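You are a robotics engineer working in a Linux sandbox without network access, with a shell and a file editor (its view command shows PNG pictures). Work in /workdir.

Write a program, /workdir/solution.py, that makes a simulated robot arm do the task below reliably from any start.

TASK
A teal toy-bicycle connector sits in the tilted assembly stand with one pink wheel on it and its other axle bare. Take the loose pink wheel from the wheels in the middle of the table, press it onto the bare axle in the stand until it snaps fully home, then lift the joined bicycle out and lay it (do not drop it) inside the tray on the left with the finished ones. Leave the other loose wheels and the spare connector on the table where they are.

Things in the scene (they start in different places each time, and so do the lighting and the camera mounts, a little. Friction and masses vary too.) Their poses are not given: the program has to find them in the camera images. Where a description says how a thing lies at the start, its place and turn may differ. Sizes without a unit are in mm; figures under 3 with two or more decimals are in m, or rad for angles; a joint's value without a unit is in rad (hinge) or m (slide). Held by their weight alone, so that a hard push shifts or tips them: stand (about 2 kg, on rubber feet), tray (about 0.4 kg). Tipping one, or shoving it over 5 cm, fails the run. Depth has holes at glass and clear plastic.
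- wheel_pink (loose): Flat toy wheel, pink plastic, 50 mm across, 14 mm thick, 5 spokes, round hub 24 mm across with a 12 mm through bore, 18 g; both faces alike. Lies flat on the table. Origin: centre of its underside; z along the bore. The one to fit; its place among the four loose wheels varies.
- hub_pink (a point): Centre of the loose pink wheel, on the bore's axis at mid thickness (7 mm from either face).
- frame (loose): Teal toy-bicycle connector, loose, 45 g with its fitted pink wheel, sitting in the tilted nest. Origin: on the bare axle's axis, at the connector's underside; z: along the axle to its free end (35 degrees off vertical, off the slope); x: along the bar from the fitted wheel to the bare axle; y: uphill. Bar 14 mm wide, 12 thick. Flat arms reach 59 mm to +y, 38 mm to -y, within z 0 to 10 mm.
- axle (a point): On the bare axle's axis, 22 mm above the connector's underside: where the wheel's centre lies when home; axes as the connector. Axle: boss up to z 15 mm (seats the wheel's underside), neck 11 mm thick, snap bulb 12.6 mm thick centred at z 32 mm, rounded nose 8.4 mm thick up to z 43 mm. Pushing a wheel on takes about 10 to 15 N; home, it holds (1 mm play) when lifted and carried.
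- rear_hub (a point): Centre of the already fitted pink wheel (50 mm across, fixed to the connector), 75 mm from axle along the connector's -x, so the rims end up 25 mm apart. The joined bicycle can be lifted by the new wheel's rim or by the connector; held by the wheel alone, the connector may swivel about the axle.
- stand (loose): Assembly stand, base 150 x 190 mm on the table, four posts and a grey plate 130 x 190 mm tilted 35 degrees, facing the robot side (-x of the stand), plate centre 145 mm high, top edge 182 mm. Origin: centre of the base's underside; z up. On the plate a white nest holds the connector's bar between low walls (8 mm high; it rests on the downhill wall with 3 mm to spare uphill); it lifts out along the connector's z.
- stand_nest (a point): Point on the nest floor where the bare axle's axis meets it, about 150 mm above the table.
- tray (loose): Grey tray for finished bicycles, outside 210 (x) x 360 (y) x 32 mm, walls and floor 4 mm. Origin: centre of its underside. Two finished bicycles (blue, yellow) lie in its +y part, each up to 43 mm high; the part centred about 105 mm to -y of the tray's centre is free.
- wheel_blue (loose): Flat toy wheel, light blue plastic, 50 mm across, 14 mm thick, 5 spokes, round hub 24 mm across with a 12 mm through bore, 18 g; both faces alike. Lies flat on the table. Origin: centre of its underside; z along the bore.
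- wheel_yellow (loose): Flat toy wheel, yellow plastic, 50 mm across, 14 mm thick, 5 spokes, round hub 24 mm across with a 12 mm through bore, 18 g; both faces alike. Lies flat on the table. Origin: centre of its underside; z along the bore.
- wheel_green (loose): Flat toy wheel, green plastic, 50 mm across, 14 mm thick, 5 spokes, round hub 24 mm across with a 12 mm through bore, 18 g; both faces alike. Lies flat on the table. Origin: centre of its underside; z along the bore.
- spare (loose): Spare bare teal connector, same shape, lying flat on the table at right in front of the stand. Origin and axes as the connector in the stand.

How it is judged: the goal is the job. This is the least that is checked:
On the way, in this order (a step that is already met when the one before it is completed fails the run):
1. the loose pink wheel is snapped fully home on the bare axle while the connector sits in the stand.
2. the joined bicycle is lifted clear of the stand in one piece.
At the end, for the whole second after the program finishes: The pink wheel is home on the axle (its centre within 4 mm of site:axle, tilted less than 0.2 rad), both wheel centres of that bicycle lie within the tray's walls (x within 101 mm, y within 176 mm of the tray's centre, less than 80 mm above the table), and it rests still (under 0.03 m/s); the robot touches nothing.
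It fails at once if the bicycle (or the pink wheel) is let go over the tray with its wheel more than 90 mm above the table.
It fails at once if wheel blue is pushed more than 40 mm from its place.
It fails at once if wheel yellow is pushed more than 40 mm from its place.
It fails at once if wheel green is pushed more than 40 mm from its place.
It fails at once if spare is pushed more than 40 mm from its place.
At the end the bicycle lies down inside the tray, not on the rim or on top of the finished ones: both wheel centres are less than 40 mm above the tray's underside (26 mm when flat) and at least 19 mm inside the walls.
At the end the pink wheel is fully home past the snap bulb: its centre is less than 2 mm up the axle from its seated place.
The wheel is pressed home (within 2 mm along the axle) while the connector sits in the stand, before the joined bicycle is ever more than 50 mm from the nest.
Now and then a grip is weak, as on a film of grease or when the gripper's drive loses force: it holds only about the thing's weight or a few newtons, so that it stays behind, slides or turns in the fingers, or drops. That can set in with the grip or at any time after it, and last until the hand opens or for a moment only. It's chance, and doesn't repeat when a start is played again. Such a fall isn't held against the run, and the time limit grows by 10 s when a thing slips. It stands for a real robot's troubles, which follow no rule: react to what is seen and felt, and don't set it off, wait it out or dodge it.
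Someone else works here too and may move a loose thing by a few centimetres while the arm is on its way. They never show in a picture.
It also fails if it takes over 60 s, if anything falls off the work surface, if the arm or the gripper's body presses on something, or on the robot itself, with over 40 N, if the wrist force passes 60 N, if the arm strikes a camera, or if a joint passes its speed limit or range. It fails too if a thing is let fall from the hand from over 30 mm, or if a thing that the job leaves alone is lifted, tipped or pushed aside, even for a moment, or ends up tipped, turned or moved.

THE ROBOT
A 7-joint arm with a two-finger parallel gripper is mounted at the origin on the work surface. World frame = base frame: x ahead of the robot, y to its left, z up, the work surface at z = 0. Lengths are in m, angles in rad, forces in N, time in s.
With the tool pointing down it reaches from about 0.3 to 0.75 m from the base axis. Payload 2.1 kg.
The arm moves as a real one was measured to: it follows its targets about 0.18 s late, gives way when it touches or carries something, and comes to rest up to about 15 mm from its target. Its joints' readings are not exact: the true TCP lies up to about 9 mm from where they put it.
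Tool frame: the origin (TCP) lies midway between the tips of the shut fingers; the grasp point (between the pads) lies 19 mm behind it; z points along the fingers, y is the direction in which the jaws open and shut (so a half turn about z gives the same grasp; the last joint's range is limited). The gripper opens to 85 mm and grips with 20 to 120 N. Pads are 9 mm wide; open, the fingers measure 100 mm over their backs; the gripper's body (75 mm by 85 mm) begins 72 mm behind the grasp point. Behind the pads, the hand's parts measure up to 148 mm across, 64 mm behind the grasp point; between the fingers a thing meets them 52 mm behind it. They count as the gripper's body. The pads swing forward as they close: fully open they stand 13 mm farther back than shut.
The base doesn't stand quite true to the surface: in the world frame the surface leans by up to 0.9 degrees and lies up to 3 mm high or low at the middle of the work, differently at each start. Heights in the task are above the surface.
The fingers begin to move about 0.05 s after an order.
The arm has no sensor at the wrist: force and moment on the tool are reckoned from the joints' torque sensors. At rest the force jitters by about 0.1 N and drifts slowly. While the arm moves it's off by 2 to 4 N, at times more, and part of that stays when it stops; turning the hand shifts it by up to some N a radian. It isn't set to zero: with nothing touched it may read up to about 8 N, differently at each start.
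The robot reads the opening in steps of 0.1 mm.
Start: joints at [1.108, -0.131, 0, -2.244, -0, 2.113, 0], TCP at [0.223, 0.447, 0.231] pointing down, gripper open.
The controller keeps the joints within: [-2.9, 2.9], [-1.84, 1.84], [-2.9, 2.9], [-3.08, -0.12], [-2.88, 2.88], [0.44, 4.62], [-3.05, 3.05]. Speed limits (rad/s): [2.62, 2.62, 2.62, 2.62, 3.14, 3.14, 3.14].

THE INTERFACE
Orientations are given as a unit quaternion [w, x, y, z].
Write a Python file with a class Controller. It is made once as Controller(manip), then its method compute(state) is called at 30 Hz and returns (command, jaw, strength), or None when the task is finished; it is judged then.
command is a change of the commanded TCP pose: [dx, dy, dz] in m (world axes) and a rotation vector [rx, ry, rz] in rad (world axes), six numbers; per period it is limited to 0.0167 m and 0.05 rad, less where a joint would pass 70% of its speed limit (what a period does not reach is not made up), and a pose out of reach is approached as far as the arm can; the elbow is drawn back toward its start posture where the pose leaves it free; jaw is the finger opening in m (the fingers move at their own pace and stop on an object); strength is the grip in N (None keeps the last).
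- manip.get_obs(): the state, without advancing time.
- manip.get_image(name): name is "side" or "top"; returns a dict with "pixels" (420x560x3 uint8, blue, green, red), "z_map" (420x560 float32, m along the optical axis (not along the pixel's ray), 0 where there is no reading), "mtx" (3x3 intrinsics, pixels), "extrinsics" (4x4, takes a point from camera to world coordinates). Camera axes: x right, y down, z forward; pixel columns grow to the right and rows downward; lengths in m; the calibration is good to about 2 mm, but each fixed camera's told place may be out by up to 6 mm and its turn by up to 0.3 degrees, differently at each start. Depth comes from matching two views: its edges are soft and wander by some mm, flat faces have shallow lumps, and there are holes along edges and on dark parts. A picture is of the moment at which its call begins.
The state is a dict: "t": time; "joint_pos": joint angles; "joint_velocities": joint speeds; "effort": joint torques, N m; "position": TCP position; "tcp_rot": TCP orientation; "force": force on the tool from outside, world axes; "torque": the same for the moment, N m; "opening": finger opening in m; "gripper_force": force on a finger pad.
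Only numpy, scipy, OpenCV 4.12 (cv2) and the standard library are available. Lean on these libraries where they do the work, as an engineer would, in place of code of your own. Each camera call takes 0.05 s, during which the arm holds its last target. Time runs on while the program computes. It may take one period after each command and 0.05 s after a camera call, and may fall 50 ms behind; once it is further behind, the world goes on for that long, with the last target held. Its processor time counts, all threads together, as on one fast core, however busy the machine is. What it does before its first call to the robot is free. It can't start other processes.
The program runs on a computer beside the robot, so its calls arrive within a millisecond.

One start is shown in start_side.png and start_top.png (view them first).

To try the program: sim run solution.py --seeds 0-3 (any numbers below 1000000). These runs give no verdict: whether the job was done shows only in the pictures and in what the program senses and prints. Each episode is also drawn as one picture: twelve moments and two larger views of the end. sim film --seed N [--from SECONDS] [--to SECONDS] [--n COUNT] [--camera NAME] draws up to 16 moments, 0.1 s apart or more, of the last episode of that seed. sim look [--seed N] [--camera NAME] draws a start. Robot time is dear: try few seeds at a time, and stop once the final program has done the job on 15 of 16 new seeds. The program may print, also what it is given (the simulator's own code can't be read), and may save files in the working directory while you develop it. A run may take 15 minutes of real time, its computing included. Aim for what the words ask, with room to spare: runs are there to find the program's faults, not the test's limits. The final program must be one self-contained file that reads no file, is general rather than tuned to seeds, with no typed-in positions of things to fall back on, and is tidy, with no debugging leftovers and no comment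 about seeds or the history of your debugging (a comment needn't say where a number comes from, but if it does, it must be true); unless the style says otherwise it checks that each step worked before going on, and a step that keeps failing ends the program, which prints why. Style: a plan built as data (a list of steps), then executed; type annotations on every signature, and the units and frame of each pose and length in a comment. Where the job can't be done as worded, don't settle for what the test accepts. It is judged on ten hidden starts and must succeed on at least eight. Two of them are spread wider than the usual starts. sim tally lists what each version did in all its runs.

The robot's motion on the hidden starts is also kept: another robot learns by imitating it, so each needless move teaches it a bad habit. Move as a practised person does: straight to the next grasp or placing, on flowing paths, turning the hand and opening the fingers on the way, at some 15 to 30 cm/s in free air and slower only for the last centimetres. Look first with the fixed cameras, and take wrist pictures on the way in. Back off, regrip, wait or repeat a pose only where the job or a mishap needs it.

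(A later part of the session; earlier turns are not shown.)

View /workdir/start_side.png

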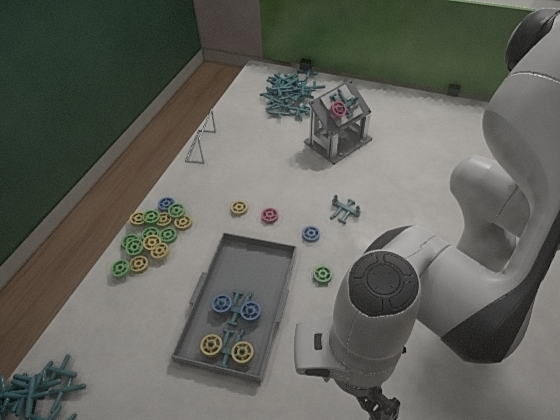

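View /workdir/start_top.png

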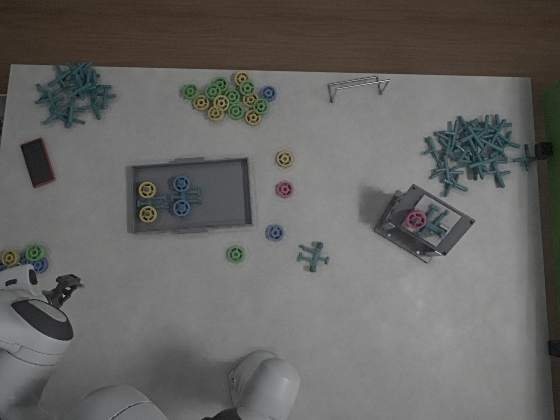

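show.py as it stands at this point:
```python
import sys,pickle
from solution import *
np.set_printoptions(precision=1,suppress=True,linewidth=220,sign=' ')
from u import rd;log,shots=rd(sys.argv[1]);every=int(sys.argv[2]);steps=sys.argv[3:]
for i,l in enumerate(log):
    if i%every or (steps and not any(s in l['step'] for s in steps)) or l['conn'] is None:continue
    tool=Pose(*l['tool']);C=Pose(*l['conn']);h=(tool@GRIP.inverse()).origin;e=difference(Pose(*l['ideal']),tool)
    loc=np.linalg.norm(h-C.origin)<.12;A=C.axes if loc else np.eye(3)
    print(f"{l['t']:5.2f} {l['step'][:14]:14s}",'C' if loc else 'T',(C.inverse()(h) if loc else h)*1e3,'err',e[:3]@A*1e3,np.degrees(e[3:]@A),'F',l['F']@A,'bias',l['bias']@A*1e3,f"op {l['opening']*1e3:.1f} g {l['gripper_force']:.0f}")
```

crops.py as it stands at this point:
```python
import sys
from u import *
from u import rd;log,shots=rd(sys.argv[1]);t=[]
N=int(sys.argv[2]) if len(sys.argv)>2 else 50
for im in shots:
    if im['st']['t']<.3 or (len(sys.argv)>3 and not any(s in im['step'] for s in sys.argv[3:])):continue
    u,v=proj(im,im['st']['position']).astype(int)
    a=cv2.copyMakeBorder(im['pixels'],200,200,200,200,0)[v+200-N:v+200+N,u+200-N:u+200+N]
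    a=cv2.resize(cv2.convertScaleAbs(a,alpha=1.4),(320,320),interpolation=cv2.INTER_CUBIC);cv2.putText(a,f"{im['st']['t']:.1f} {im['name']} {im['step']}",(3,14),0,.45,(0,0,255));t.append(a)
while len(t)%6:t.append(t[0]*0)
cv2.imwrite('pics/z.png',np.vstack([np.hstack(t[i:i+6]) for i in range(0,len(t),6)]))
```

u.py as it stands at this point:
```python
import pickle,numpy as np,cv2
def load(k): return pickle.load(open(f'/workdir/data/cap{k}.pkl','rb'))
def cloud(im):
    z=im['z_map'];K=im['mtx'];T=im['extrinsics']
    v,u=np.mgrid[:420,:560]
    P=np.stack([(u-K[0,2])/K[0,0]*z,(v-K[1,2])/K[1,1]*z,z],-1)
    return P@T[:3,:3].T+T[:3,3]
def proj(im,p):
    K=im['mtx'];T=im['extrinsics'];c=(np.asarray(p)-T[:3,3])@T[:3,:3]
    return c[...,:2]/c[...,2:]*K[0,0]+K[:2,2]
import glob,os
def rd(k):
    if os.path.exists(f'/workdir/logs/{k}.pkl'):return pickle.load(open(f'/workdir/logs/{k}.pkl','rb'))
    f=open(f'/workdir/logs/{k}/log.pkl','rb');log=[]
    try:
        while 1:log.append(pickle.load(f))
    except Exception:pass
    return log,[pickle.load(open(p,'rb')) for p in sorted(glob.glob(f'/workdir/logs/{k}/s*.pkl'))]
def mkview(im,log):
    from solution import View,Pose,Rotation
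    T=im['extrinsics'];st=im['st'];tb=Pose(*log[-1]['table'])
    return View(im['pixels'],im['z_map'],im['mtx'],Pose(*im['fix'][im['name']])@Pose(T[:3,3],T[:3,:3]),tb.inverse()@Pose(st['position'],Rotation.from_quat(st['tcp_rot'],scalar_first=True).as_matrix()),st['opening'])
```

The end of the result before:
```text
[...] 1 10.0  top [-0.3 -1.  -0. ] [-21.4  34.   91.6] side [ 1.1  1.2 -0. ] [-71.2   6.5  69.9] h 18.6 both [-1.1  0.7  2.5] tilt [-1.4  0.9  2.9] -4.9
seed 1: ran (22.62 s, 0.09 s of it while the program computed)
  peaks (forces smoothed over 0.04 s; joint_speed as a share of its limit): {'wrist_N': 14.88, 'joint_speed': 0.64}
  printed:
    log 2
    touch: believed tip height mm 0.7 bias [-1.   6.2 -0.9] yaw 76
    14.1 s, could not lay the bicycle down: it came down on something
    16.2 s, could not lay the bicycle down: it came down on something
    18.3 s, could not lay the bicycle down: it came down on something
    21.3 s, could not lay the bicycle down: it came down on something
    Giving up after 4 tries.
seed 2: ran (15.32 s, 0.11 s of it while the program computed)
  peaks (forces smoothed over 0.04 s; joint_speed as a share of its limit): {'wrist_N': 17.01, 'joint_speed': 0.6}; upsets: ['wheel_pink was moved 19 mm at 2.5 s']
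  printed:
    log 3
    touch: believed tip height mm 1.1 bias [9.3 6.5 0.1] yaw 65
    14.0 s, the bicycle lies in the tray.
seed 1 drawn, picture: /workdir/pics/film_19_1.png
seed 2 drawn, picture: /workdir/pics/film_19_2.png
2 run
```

```bash
cd /workdir; python3 t5.py 2 3; python3 show.py 2 2 lay tray | cut -c1-170 | head -70; python3 show.py 3 2 press | cut -c1-170; python3 crops.py 2 50 tray lift
```

View /workdir/pics/z.png

```text
2 7.2  top [-0.3  0.1  0. ] [-34.1  42.2  84. ] side [ 0.3 -1.5 -0. ] [-80.4  18.1  56.6] h 86.0 both [-0.  -0.6 -0.2] tilt [-0.2 -0.3  0.6] -3.8
2 7.6  top [-0.1  0.2  0. ] [-34.1  41.6  84.3] side [ 0.7 -1.4 -0. ] [-80.6  17.7  56.5] h 90.3 both [ 0.3 -0.7 -0.4] tilt [ 0.1 -0.3  0.5] -3.8
2 9.5  top [ 0.1 -0.5 -0. ] [-32.7  40.3  85.5] side [-1.2 -1.7 -0. ] [-78.3  17.8  59.6] h 21.7 both [ 1.1 -1.9 -2.2] tilt [ 1.1 -1.9 -2.3] -1.3
3 7.0  top [ 0.4 -0.8 -0. ] [-11.9  32.7  93.7] side [ 1.   0.4 -0. ] [-55.4  -9.3  82.7] h 89.2 both [ 0.2 -0.1  1.4] tilt [ 0.2 -0.1  1.4] 0.3
3 7.5  top [-0.  -0.3  0. ] [-11.4  32.   94. ] side [-0.1  0.1  0. ] [-54.5  -9.2  83.3] h 66.8 both [ 0.  0.  0.] tilt [ 0.  -0.1  0.1] -4.5
3 9.1  top [-0.6 -1.3 -0. ] [-11.2  30.5  94.6] side [-0.3 -0.7 -0. ] [-53.1  -9.2  84.3] h 22.4 both [-0.7 -0.8  0.9] tilt [-0.6 -0.9  0.9] -4.7
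11.78 carry the bicy T [ 484.6   43.6  223.2] err [-2.6 -0.9 -3.4] [-0.   0.3 -0.4] F [-0.4 -3.2 -3.9] bias [ 0.1  3.9 -4.4] op 45.7 g 84
11.89 carry the bicy T [ 489.8   74.5  218.8] err [-4.  -0.6 -2.4] [-0.1  0.3 -0.4] F [ 1.1 -2.  -2.3] bias [ 0.1  3.9 -4.4] op 45.7 g 84
11.96 carry the bicy T [ 492.    89.2  215.5] err [-5.8 -1.8 -2.1] [-0.   0.3 -0.6] F [ 0.4 -3.9 -1.7] bias [ 0.1  3.9 -4.4] op 45.7 g 84
12.03 carry the bicy T [ 495.8  105.8  212.8] err [-6.9 -3.  -0.4] [ 0.5  0.4 -1.1] F [ 0.2 -4.9 -2.2] bias [ 0.1  3.9 -4.4] op 45.7 g 84
12.09 carry the bicy T [ 500.7  124.1  210.1] err [-7.2 -3.   1.7] [ 0.8  0.4 -1.3] F [-0.2 -4.1 -1. ] bias [ 0.1  3.9 -4.4] op 45.7 g 84
12.16 carry the bicy T [ 506.1  142.8  206.4] err [-7.2 -2.3  3.1] [ 0.8  0.3 -1.4] F [ 1.  -3.5 -2.5] bias [ 0.1  3.9 -4.4] op 45.7 g 84
12.22 carry the bicy T [ 512.   161.   201.6] err [-6.9 -1.6  3.7] [ 0.6  0.3 -1.4] F [-1.2 -1.3 -0.9] bias [ 0.1  3.9 -4.4] op 45.7 g 84
12.29 carry the bicy T [ 518.4  178.3  195.7] err [-6.2 -1.4  3.6] [ 0.4  0.2 -1.5] F [-0.4 -2.6 -0.1] bias [ 0.1  3.9 -4.4] op 45.7 g 84
12.36 carry the bicy T [ 524.3  195.1  188.9] err [-6.  -1.3  3.1] [ 0.2  0.2 -1.5] F [-0.  -3.6 -1.7] bias [ 0.1  3.9 -4.4] op 45.7 g 84
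12.43 carry the bicy T [ 530.2  211.7  181.7] err [-5.9 -1.2  2.7] [ 0.   0.3 -1.4] F [-0.2 -2.5 -0.3] bias [ 0.1  3.9 -4.4] op 45.7 g 84
12.49 carry the bicy T [ 536.3  227.8  174.2] err [-5.5 -1.2  2.5] [-0.2  0.2 -1.3] F [ 0.  -1.9 -1. ] bias [ 0.1  3.9 -4.4] op 45.7 g 84
12.56 carry the bicy T [ 542.6  243.5  166.1] err [-5.  -1.3  2.4] [-0.3  0.2 -1.2] F [ 0.7 -2.6 -0.5] bias [ 0.1  3.9 -4.4] op 45.7 g 84
12.62 carry the bicy T [ 548.8  258.8  157.4] err [-4.5 -1.4  2.4] [-0.4  0.1 -1. ] F [ 0.6 -1.  -1.3] bias [ 0.1  3.9 -4.4] op 45.7 g 84
12.69 carry the bicy T [ 554.9  273.5  147.9] err [-3.8 -1.1  2. ] [-0.5  0.1 -0.8] F [ 0.2 -1.5 -1.2] bias [ 0.1  3.9 -4.4] op 45.7 g 84
12.76 carry the bicy T [ 560.7  287.2  137.5] err [-3.1 -0.7  1.1] [-0.6  0.1 -0.6] F [-1.1 -1.8 -0.6] bias [ 0.1  3.9 -4.4] op 45.7 g 84
12.82 carry the bicy T [ 565.8  299.6  126.5] err [-2.4 -0.1 -0.1] [-0.7  0.1 -0.4] F [ 1.5 -1.8 -1.7] bias [ 0.1  3.9 -4.4] op 45.7 g 84
12.89 carry the bicy T [ 569.8  310.4  115.1] err [-2.3  0.6 -1.6] [-0.7  0.3 -0.2] F [ 2.2 -1.2 -2.4] bias [ 0.1  3.9 -4.4] op 45.7 g 84
12.96 carry the bicy T [ 573.7  319.1  103.9] err [-1.6  1.  -3. ] [-0.7  0.4  0. ] F [ 2.1 -1.  -1.9] bias [ 0.1  3.9 -4.4] op 45.7 g 84
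13.03 carry the bicy T [ 577.5  325.7   93.1] err [-0.3  1.1 -4.1] [-0.7  0.3  0.1] F [ 1.3 -2.5 -1. ] bias [ 0.1  3.9 -4.4] op 45.7 g 84
13.09 carry the bicy T [ 580.3  330.6   82.9] err [ 0.7  1.1 -5.1] [-0.6  0.3  0.1] F [ 1.7 -0.9 -2.1] bias [ 0.1  3.9 -4.4] op 45.7 g 84
13.16 carry the bicy T [ 582.2  333.9   73.8] err [ 1.2  1.1 -5.9] [-0.6  0.3  0.1] F [ 0.3 -2.2 -2. ] bias [ 0.1  3.9 -4.4] op 45.7 g 84
13.28 carry the bicy T [ 582.7  338.1   64.7] err [ 1.7  1.5 -6.1] [-0.5  0.2  0.1] F [ 1.4 -0.9 -2. ] bias [-1.5  5.7 -0.7] op 45.7 g 84
13.34 carry the bicy T [ 583.5  337.8   60.1] err [ 1.6  2.9 -6.6] [-0.4  0.2  0.1] F [ 1.7 -0.3 -1.6] bias [-1.5  5.7 -0.7] op 45.7 g 84
13.41 carry the bicy T [ 584.6  334.7   57.9] err [ 1.9  4.9 -7. ] [-0.4  0.1  0. ] F [ 0.5  0.1 -2.4] bias [-1.5  5.7 -0.7] op 45.7 g 84
13.47 carry the bicy T [ 587.8  327.7   58.4] err [ 4.2  5.5 -6.1] [-0.2 -0.1 -0.2] F [ 1.3  1.  -1.6] bias [-1.5  5.7 -0.7] op 45.7 g 84
13.54 carry the bicy T [ 590.6  317.4   60.2] err [ 6.1  4.  -4.6] [-0.1 -0.2 -0.3] F [ 1.9  0.2 -1.8] bias [-1.5  5.7 -0.7] op 45.7 g 84
13.61 carry the bicy T [ 592.4  305.2   62.4] err [ 7.   0.9 -2.8] [-0.  -0.  -0.3] F [ 1.4 -1.3 -2.6] bias [-1.5  5.7 -0.7] op 45.7 g 84
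13.68 carry the bicy T [ 593.7  293.8   64.6] err [ 7.5 -2.2 -0.5] [ 0.1 -0.  -0.4] F [ 2.1 -2.  -2. ] bias [-1.5  5.7 -0.7] op 45.7 g 84
13.79 lay the bicycl T [ 593.3  281.9   63.7] err [ 6.6 -4.8  2.5] [ 0.4 -0.1 -0.4] F [ 2.4 -1.7 -3.6] bias [-2.2  7.3 -2.5] op 45.7 g 84
13.86 lay the bicycl T [ 591.6  279.    62.2] err [ 4.5 -4.4  2.9] [ 0.5  0.1 -0.3] F [ 1.8 -1.2 -3.3] bias [-2.2  7.3 -2.5] op 45.7 g 84
13.93 lay the bicycl T [ 589.5  278.9   59.7] err [ 2.  -2.7  3.8] [ 0.5  0.1 -0.1] F [ 1.3 -1.1 -3.7] bias [-2.2  7.3 -2.5] op 45.7 g 84
13.99 lay the bicycl T [ 588.2  280.3   56. ] err [ 0.7 -0.4  4.2] [ 0.4  0.  -0. ] F [ 1.6 -1.3 -2. ] bias [-2.2  7.3 -2.5] op 45.7 g 84
15.31 carry the bicy T [ 576.4  290.2  164.1] err [  4.3   4.   11.7] [ 0.4 -0.3  0.4] F [ 0.  -1.7 -1.8] bias [-3.7  8.3 -0.5] op 45.7 g 84
15.38 carry the bicy T [ 567.5  291.3  163.4] err [-0.7  4.3 14.3] [ 0.2 -0.3 -0.1] F [ 0.5 -2.4  0.4] bias [-3.7  8.3 -0.5] op 45.7 g 84
15.44 carry the bicy T [ 559.4  291.6  155.9] err [-5.9  4.  14.1] [ 0.1  0.  -1. ] F [ 0.3 -1.9  0.5] bias [-3.7  8.3 -0.5] op 45.7 g 84
15.51 carry the bicy T [ 553.5  290.3  143. ] err [-11.1   2.9  10.2] [-0.1  0.2 -1.4] F [-0.8 -2.1 -2.3] bias [-3.7  8.3 -0.5] op 45.7 g 84
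15.57 carry the bicy T [ 552.2  286.6  128.6] err [-14.3   0.    5. ] [-0.6  0.3 -1.6] F [-2.2 -2.5 -3.5] bias [-3.7  8.3 -0.5] op 45.7 g 84
15.64 carry the bicy T [ 554.7  283.5  116. ] err [-15.4  -1.8   1.5] [-0.7  0.6 -2. ] F [-2.  -3.1 -4. ] bias [-3.7  8.3 -0.5] op 45.7 g 84
15.71 carry the bicy T [ 560.8  281.   106.2] err [-13.7  -2.8   0.8] [-0.5  0.7 -2. ] F [-0.7 -2.1 -2.8] bias [-3.7  8.3 -0.5] op 45.7 g 84
15.78 carry the bicy T [ 568.7  277.8   97.5] err [-10.   -4.7   1.1] [-0.6  0.5 -1.6] F [ 0.4 -1.4 -3. ] bias [-3.7  8.3 -0.5] op 45.7 g 84
15.84 carry the bicy T [ 576.1  275.1   88.7] err [-6.1 -6.4  1.2] [-0.7  0.5 -1.3] F [ 0.7 -2.2 -2.6] bias [-3.7  8.3 -0.5] op 45.7 g 84
15.91 carry the bicy T [ 581.7  274.    79.3] err [-2.8 -6.8  0.1] [-0.5  0.4 -1. ] F [ 0.6 -1.2 -2.8] bias [-3.7  8.3 -0.5] op 45.7 g 84
16.02 lay the bicycl T [ 586.4  275.3   63.3] err [-0.6 -4.8 -3.9] [-0.3  0.4 -0.5] F [-0.  -2.7 -1.8] bias [-3.3  8.5 -0.4] op 45.7 g 84
16.09 lay the bicycl T [ 586.4  277.2   56.7] err [-1.1 -2.8 -5.7] [-0.2  0.6 -0.1] F [ 0.4 -3.2 -1.4] bias [-3.3  8.5 -0.4] op 45.7 g 84
17.36 carry the bicy T [ 585.1  284.1  158.6] err [ 6.5  2.4  4.7] [ 0.1 -0.3  0.8] F [ 2.5 -2.7 -2.8] bias [-4.1  8.9  0.8] op 45.7 g 84
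17.48 carry the bicy T [ 571.7  288.7  165.4] err [  1.3   4.4  12.3] [ 0.4 -0.4  0.2] F [ 0.5 -1.8 -0.2] bias [-4.1  8.9  0.8] op 45.7 g 84
17.54 carry the bicy T [ 563.5  290.   160.9] err [-3.6  4.4 13.2] [ 0.4 -0.2 -0.6] F [-1.1 -1.7  0.9] bias [-4.1  8.9  0.8] op 45.7 g 84
17.61 carry the bicy T [ 556.5  289.3  150.2] err [-8.7  3.  10.3] [ 0.1  0.1 -1.2] F [-1.7 -1.6 -1. ] bias [-4.1  8.9  0.8] op 45.7 g 84
17.68 carry the bicy T [ 553.4  286.8  136.8] err [-12.3   0.6   5.5] [-0.4  0.2 -1.4] F [-1.4 -1.3 -2.4] bias [-4.1  8.9  0.8] op 45.7 g 84
17.74 carry the bicy T [ 553.9  284.1  124. ] err [-14.2  -1.6   1.4] [-0.6  0.4 -1.8] F [-1.2 -0.3 -2.9] bias [-4.1  8.9  0.8] op 45.7 g 84
17.81 carry the bicy T [ 557.9  282.1  113.8] err [-13.9  -2.5  -0.3] [-0.5  0.6 -1.9] F [-1.  -1.1 -1.3] bias [-4.1  8.9  0.8] op 45.7 g 84
17.88 carry the bicy T [ 564.4  279.6  105.3] err [-11.4  -3.8  -0.3] [-0.6  0.6 -1.7] F [ 1.1 -1.4 -1.6] bias [-4.1  8.9  0.8] op 45.7 g 84
17.94 carry the bicy T [ 571.6  276.8   97.4] err [-8.  -5.5  0.4] [-0.7  0.5 -1.4] F [ 0.6 -1.9 -1.5] bias [-4.1  8.9  0.8] op 45.7 g 84
18.01 carry the bicy T [ 577.8  275.1   89. ] err [-4.8 -6.3  0.7] [-0.6  0.4 -1.1] F [ 0.8 -1.8 -1.6] bias [-4.1  8.9  0.8] op 45.7 g 84
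18.07 carry the bicy T [ 582.6  274.5   79.7] err [-2.3 -6.3 -0.3] [-0.4  0.4 -0.8] F [ 1.  -1.5 -1.4] bias [-4.1  8.9  0.8] op 45.7 g 84
18.19 lay the bicycl T [ 587.5  275.6   62.7] err [-0.  -4.4 -4.3] [-0.2  0.4 -0.3] F [ 2.3 -3.1 -1.3] bias [-3.2  8.7  0.1] op 45.7 g 84
18.26 lay the bicycl T [ 587.5  277.3   56.1] err [-0.3 -2.6 -6.2] [-0.1  0.5 -0. ] F [ 2.3 -3.3 -1.7] bias [-3.2  8.7  0.1] op 45.7 g 84
19.64 carry the bicy T [ 571.1  287.4  165.1] err [  0.9   3.8  11. ] [ 0.4 -0.3  0.3] F [-0.8 -1.9 -0.4] bias [-4.6  8.8  1.5] op 45.7 g 84
19.71 carry the bicy T [ 563.2  288.5  160.6] err [-3.8  3.8 10.9] [ 0.3 -0.2 -0.3] F [-1.9 -2.6 -0.4] bias [-4.6  8.8  1.5] op 45.7 g 84
19.77 carry the bicy T [ 557.3  287.7  151.7] err [-7.5  2.6  8.6] [ 0.1  0.1 -1. ] F [-1.8 -3.  -1.8] bias [-4.6  8.8  1.5] op 45.7 g 84
19.84 carry the bicy T [ 554.2  285.7  140.4] err [-10.1   1.2   4.9] [-0.3  0.2 -1.3] F [-1.4 -2.7 -2.2] bias [-4.6  8.8  1.5] op 45.7 g 84
19.91 carry the bicy T [ 553.7  282.2  129. ] err [-11.8  -0.6   1. ] [-0.6  0.3 -1.6] F [-0.4 -1.7 -2.3] bias [-4.6  8.8  1.5] op 45.7 g 84
19.98 carry the bicy T [ 555.5  279.   119.6] err [-12.5  -1.3  -1.2] [-0.5  0.5 -2. ] F [-1.1 -3.  -2.7] bias [-4.6  8.8  1.5] op 45.7 g 84
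20.04 carry the bicy T [ 560.1  275.5  112.6] err [-11.4  -2.1  -1.3] [-0.5  0.6 -1.9] F [-0.7 -2.4 -3. ] bias [-4.6  8.8  1.5] op 45.7 g 84
20.11 carry the bicy T [ 566.1  271.4  106.9] err [-9.  -3.4 -0.1] [-0.6  0.5 -1.7] F [ 0.7 -1.7 -3.2] bias [-4.6  8.8  1.5] op 45.7 g 84
20.18 carry the bicy T [ 572.2  267.9  101.3] err [-6.5 -4.4  1.4] [-0.6  0.4 -1.5] F [ 1.  -1.8 -1.2] bias [-4.6  8.8  1.5] op 45.7 g 84
20.24 carry the bicy T [ 577.3  265.2   94.8] err [-4.5 -4.9  2.2] [-0.5  0.3 -1.2] F [ 0.5 -2.4 -2.1] bias [-4.6  8.8  1.5] op 45.7 g 84
20.31 carry the bicy T [ 581.6  263.2   86.8] err [-2.7 -5.3  1.9] [-0.4  0.3 -0.8] F [ 2.  -1.6 -3.2] bias [-4.6  8.8  1.5] op 45.7 g 84
20.38 carry the bicy T [ 585.3  262.    77.9] err [-0.8 -5.3  0.4] [-0.3  0.3 -0.5] F [ 2.1 -0.6 -2.9] bias [-4.6  8.8  1.5] op 45.7 g 84
20.49 carry the bicy T [ 589.2  263.2   62.2] err [ 0.8 -3.7 -4.6] [-0.1  0.3 -0.1] F [ 2.3 -2.6 -3.4] bias [-3.6  9.4  1.1] op 45.7 g 84
 7.83 press the whee C [ 0.1 -0.6 57.6] err [ 0.1 -0.6  0.4] [ 0.   0.1  0. ] F [ 1.2 -2.8 -1.4] bias [-8.1  4.8 -1.9] op 45.9 g 84
 7.89 press the whee C [-0.  -0.5 55.4] err [-0.  -0.5  0.2] [ 0.  0.  0.] F [ 1.3 -2.4 -1.5] bias [-8.1  4.8 -1.9] op 45.9 g 84
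 7.96 press the whee C [-0.5 -0.4 53.5] err [-0.5 -0.4  0.3] [ 0.   0.1  0. ] F [ 1.6 -2.1 -1. ] bias [-8.1  4.8 -1.9] op 45.9 g 84
 8.03 press the whee C [-0.7 -0.3 51.5] err [-0.7 -0.3  0.5] [ 0.   0.1  0. ] F [ 1.4 -1.6 -1.4] bias [-8.1  4.8 -1.9] op 45.9 g 84
 8.09 press the whee C [-0.3 -0.1 49.4] err [-0.3 -0.1  0.7] [ 0.  0.  0.] F [ 0.9 -1.5 -0.6] bias [-8.1  4.8 -1.9] op 45.9 g 84
 8.16 press the whee C [ 0.  -0.1 47.3] err [ 0.  -0.1  0.8] [ 0. -0.  0.] F [ 1.3 -1.6 -0.7] bias [-8.1  4.8 -1.9] op 45.9 g 84
 8.22 press the whee C [ 0.2 -0.2 45.1] err [ 0.2 -0.2  1. ] [-0.  -0.   0.1] F [ 1.4 -1.9 -1.1] bias [-8.1  4.8 -1.9] op 45.9 g 84
 8.29 press the whee C [ 0.3 -0.2 43. ] err [ 0.3 -0.2  1.1] [-0.  -0.1  0.1] F [ 1.1 -2.1 -1. ] bias [-8.1  4.8 -1.9] op 45.9 g 84
 8.36 press the whee C [ 0.3 -0.  40.8] err [ 0.3 -0.   1.3] [-0.  -0.1  0.1] F [ 1.4 -2.2  0.6] bias [-8.1  4.8 -1.9] op 45.9 g 84
 8.43 press the whee C [  0.2   0.2  39.1] err [ 0.3  0.2  1.9] [-0.  -0.2  0.1] F [ 1.5 -2.2  2.6] bias [-8.1  4.8 -1.9] op 45.9 g 84
 8.49 press the whee C [  0.3   0.1  37.4] err [ 0.3  0.1  2.6] [-0.  -0.2  0.2] F [ 1.2 -1.5  1.3] bias [-8.1  4.8 -1.9] op 45.9 g 84
 8.56 press the whee C [  0.4   0.2  35.6] err [ 0.4  0.1  3.1] [-0.  -0.2  0.2] F [ 1.6 -2.3  1.6] bias [-8.1  4.8 -1.9] op 45.9 g 84
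 8.62 press the whee C [  0.4   0.2  33.6] err [ 0.4  0.1  3.5] [-0.  -0.2  0.2] F [ 2.  -2.   1.8] bias [-8.1  4.8 -1.9] op 45.9 g 84
 8.69 press the whee C [  0.4   0.2  31.6] err [ 0.5  0.1  3.8] [-0.  -0.2  0.2] F [ 2.  -2.1  2. ] bias [-8.1  4.8 -1.9] op 45.9 g 84
 8.76 press the whee C [  0.5   0.2  29.6] err [ 0.5  0.1  4.1] [-0.  -0.1  0.2] F [ 2.3 -2.4  1.9] bias [-8.1  4.8 -1.9] op 45.9 g 84
 8.82 press the whee C [  0.5   0.1  27.5] err [ 0.5  0.1  4.3] [-0.  -0.1  0.1] F [ 1.7 -1.1 -0.3] bias [-8.1  4.8 -1.9] op 45.9 g 84
 8.89 press the whee C [  0.7   0.   24.9] err [ 0.7  0.   4.1] [-0.  -0.1  0.1] F [ 1.  -0.6 -2.4] bias [-8.1  4.8 -1.9] op 45.9 g 84
 8.96 press the whee C [  1.    0.3  22.4] err [ 1.   0.2  3.9] [ 0.  -0.1  0.1] F [ 3.7 -4.4 15.8] bias [-8.1  4.8 -1.9] op 45.9 g 85
 9.03 press the whee C [  0.4   1.4  22.3] err [-0.2  0.4 -0. ] [ 0.2  0.   0.1] F [ 3.4 -4.2 13.1] bias [-8.1  4.8 -1.9] op 45.9 g 85
```

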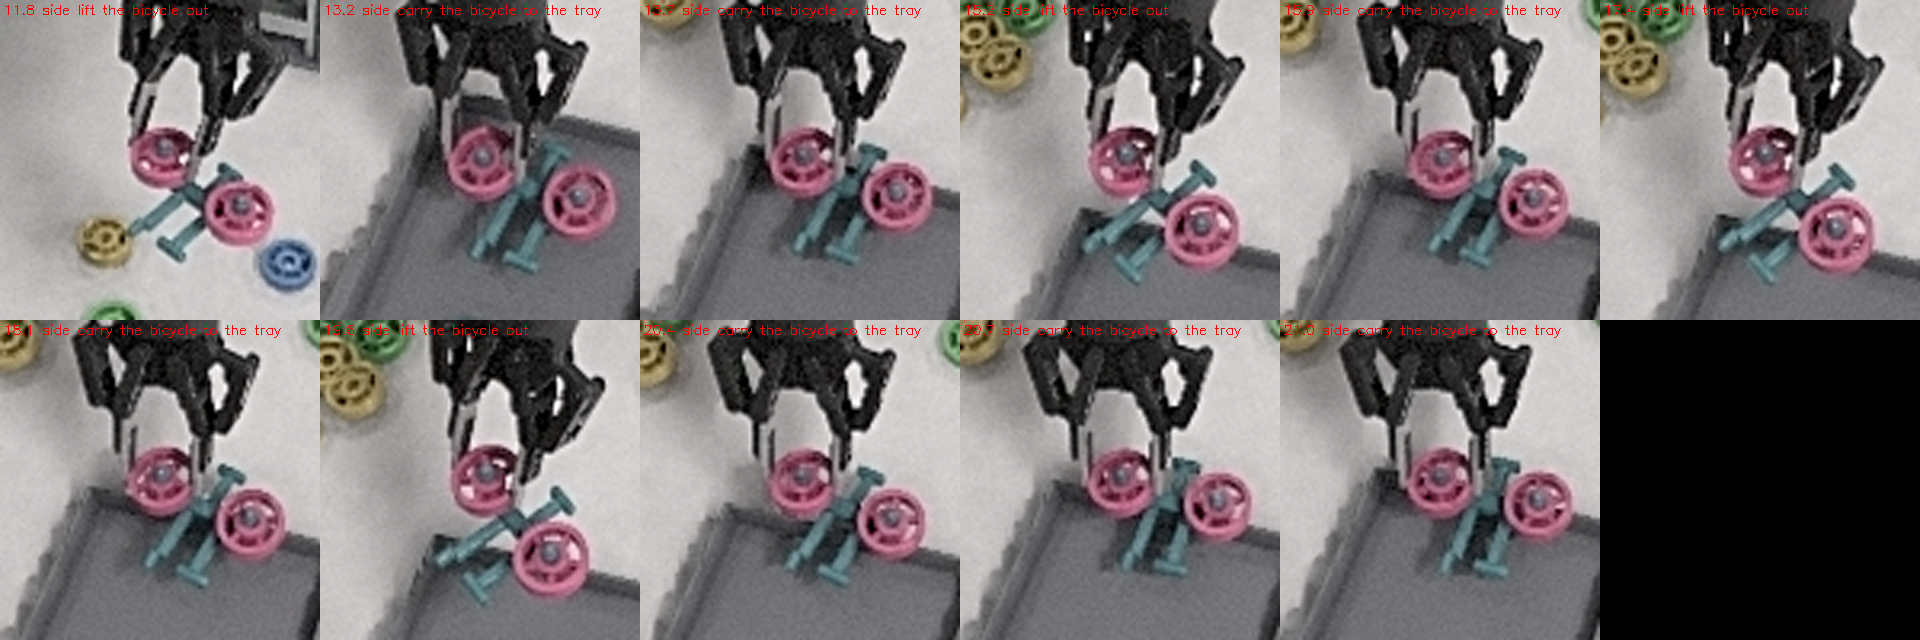

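```bash
cd /workdir; python3 show.py 2 2 line press | cut -c1-170; python3 -c "
from u import *
for k in (2,3):
  log,sh=rd(k);p=None
  for l in log:
    if l['conn'] is not None and (p is None or abs(p-l['conn'][0]).max()>1e-6):p=l['conn'][0];print(k,l['t'],l['step'],p)
"; python3 t5.py 2 >/dev/null
```

View /workdir/pics/z.png

```text
 7.21 line the wheel C [-4.7  0.7 92.9] err [ 0.7  0.9  4.1] [ 0.1  0.   0.4] F [ 3.3 -0.7  0.8] bias [-6.1 -2.  -0.6] op 45.7 g 84
 7.38 line the wheel C [ 4.8 -4.3 63.1] err [ 2.  -2.1 -8.4] [ 0.1  0.6  0.5] F [ 3.1 -0.2  0.6] bias [  0.5  -6.2 -17.5] op 45.7 g 84
 7.44 line the wheel C [ 3.9 -3.8 60.9] err [  2.   -2.4 -11.8] [ 0.2  0.8  0.5] F [ 2.4 -2.5 -1.4] bias [  0.5  -6.2 -17.5] op 45.7 g 84
 7.51 line the wheel C [ 2.8 -0.2 64.2] err [ 1.7  0.6 -8.5] [ 0.4  0.8  0.2] F [ 2.6 -2.  -0.7] bias [  0.5  -6.2 -17.5] op 45.7 g 84
 7.58 line the wheel C [  1.9   4.8  70.8] err [ 1.3  5.2 -0.7] [ 0.7  0.5  0. ] F [ 1.7  0.3  2.1] bias [  0.5  -6.2 -17.5] op 45.7 g 84
 7.64 line the wheel C [-4.7 13.2 91.2] err [ 1.7  5.3  4.1] [ 0.5  0.2  0.1] F [ 1.9  1.   1.6] bias [-6.1  2.  -0.3] op 45.7 g 84
 7.81 line the wheel C [-7.3  6.1 84.6] err [-4.3  2.6 11.7] [-0.2  0.3  0.1] F [ 1.4  1.2  0.9] bias [-6.1  2.  -0.3] op 45.7 g 84
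 7.88 line the wheel C [-5.8  3.  79.2] err [-4.   0.9 11.4] [-0.5  0.   0.1] F [ 0.8  1.   1. ] bias [-6.1  2.  -0.3] op 45.7 g 84
 7.94 line the wheel C [-1.4 -0.3 70.5] err [-0.4 -1.4  7. ] [-0.7 -0.6  0.2] F [ 3.4  0.5  0.3] bias [-6.1  2.  -0.3] op 45.7 g 84
 8.01 line the wheel C [-0.7 -1.5 62.9] err [-0.2 -2.1  2.5] [-0.6 -0.4  0.2] F [ 3.2  1.  -0.7] bias [-6.1  2.  -0.3] op 45.7 g 84
 8.07 line the wheel C [-2.3 -0.9 57.7] err [-2.1 -1.1 -0.6] [-0.3  0.2  0. ] F [ 1.5  0.6 -0.1] bias [-6.1  2.  -0.3] op 45.7 g 84
 8.14 line the wheel C [-2.2 -0.1 54.7] err [-2.1 -0.2 -2.3] [ 0.   0.3 -0. ] F [ 1.5  1.1 -0. ] bias [-6.1  2.  -0.3] op 45.7 g 84
 8.21 press the whee C [-1.2  0.  53.9] err [-1.1  0.  -2.3] [ 0.2  0.2 -0. ] F [ 1.4  0.8  0.3] bias [-6.1  2.  -0.3] op 45.7 g 84
 8.28 press the whee C [-0.3  0.1 54.1] err [-0.3  0.1 -1.3] [ 0.2  0.2 -0. ] F [ 1.6  0.7  1. ] bias [-6.1  2.  -0.3] op 45.7 g 84
 8.34 press the whee C [-0.  -0.2 54. ] err [-0.  -0.1 -0.3] [ 0.2  0.1  0.1] F [ 1.8  0.7  0.6] bias [-6.1  2.  -0.3] op 45.7 g 84
 8.41 press the whee C [ 0.1 -0.8 53.4] err [ 0.1 -0.8  0.7] [ 0.   0.   0.3] F [ 1.4  0.4  1. ] bias [-6.1  2.  -0.3] op 45.7 g 84
 8.47 press the whee C [ 0.1 -0.8 52.1] err [ 0.2 -0.8  1.4] [-0.  -0.1  0.3] F [ 1.5  0.2  1.2] bias [-6.1  2.  -0.3] op 45.7 g 84
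 8.54 press the whee C [ 0.2 -0.2 50.2] err [ 0.2 -0.3  1.7] [-0.  -0.1  0.2] F [ 1.7  0.1  1.2] bias [-6.1  2.  -0.3] op 45.7 g 84
 8.61 press the whee C [ 0.2 -0.1 47.9] err [ 0.2 -0.1  1.6] [ 0.  -0.1  0.3] F [ 1.3 -0.   1.3] bias [-6.1  2.  -0.3] op 45.7 g 84
 8.68 press the whee C [ 0.1 -0.2 45.3] err [ 0.1 -0.2  1.3] [-0.  -0.1  0.3] F [ 2.  -0.2  1.4] bias [-6.1  2.  -0.3] op 45.7 g 84
 8.74 press the whee C [ 0.1 -0.2 42.7] err [ 0.1 -0.2  1. ] [-0.  -0.   0.2] F [ 1.7 -0.1  0.9] bias [-6.1  2.  -0.3] op 45.7 g 84
 8.81 press the whee C [  0.1   0.1  40.2] err [ 0.1  0.1  0.9] [ 0.1 -0.   0.1] F [ 1.4  0.3  2.1] bias [-6.1  2.  -0.3] op 45.7 g 84
 8.88 press the whee C [  0.2   0.4  38.5] err [ 0.2  0.4  1.5] [ 0.1  0.   0.1] F [ 0.9 -0.9  5.3] bias [-6.1  2.  -0.3] op 45.7 g 85
 8.94 press the whee C [  0.2   0.4  37.3] err [ 0.2  0.4  2.7] [ 0.1  0.1  0.1] F [ 1.1 -0.8  4.3] bias [-6.1  2.  -0.3] op 45.7 g 85
 9.01 press the whee C [  0.2   0.4  36.1] err [ 0.2  0.4  3.8] [ 0.   0.1  0.1] F [ 1.  -0.7  4. ] bias [-6.1  2.  -0.3] op 45.7 g 85
 9.07 press the whee C [  0.2   0.4  34.5] err [ 0.2  0.4  4.5] [ 0.   0.1  0.1] F [ 1.6 -0.5  3.9] bias [-6.1  2.  -0.3] op 45.7 g 85
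 9.14 press the whee C [  0.2   0.4  32.6] err [ 0.2  0.5  4.9] [ 0.   0.1  0.1] F [ 2.1 -0.2  4.6] bias [-6.1  2.  -0.3] op 45.7 g 85
 9.21 press the whee C [  0.2   0.5  30.5] err [ 0.3  0.5  5.2] [ 0.   0.1  0.1] F [ 2.   0.2  4.9] bias [-6.1  2.  -0.3] op 45.7 g 85
 9.28 press the whee C [  0.2   0.5  28.4] err [ 0.3  0.6  5.4] [ 0.   0.1  0.1] F [ 1.4 -0.7  4.3] bias [-6.1  2.  -0.3] op 45.7 g 85
 9.34 press the whee C [  0.2   0.5  26.2] err [ 0.3  0.6  5.5] [ 0.   0.1  0.1] F [ 1.  -0.2  2.8] bias [-6.1  2.  -0.3] op 45.7 g 84
 9.41 press the whee C [  0.4   0.4  23. ] err [ 0.5  0.5  4.7] [ 0.  -0.   0.1] F [ 1.4 -0.8  0.9] bias [-6.1  2.  -0.3] op 45.7 g 84
 9.47 press the whee C [  0.8   0.7  21.4] err [ 0.  0.  0.] [ 0.1 -0.  -0. ] F [ 0.3 -0.8 11.5] bias [-6.1  2.  -0.3] op 45.7 g 85
2 0.1333 reach for the wheel [ 0.47872399 -0.42664153  0.15      ]
3 0.1333 reach for the wheel [ 0.55350714 -0.29941881  0.15      ]
```

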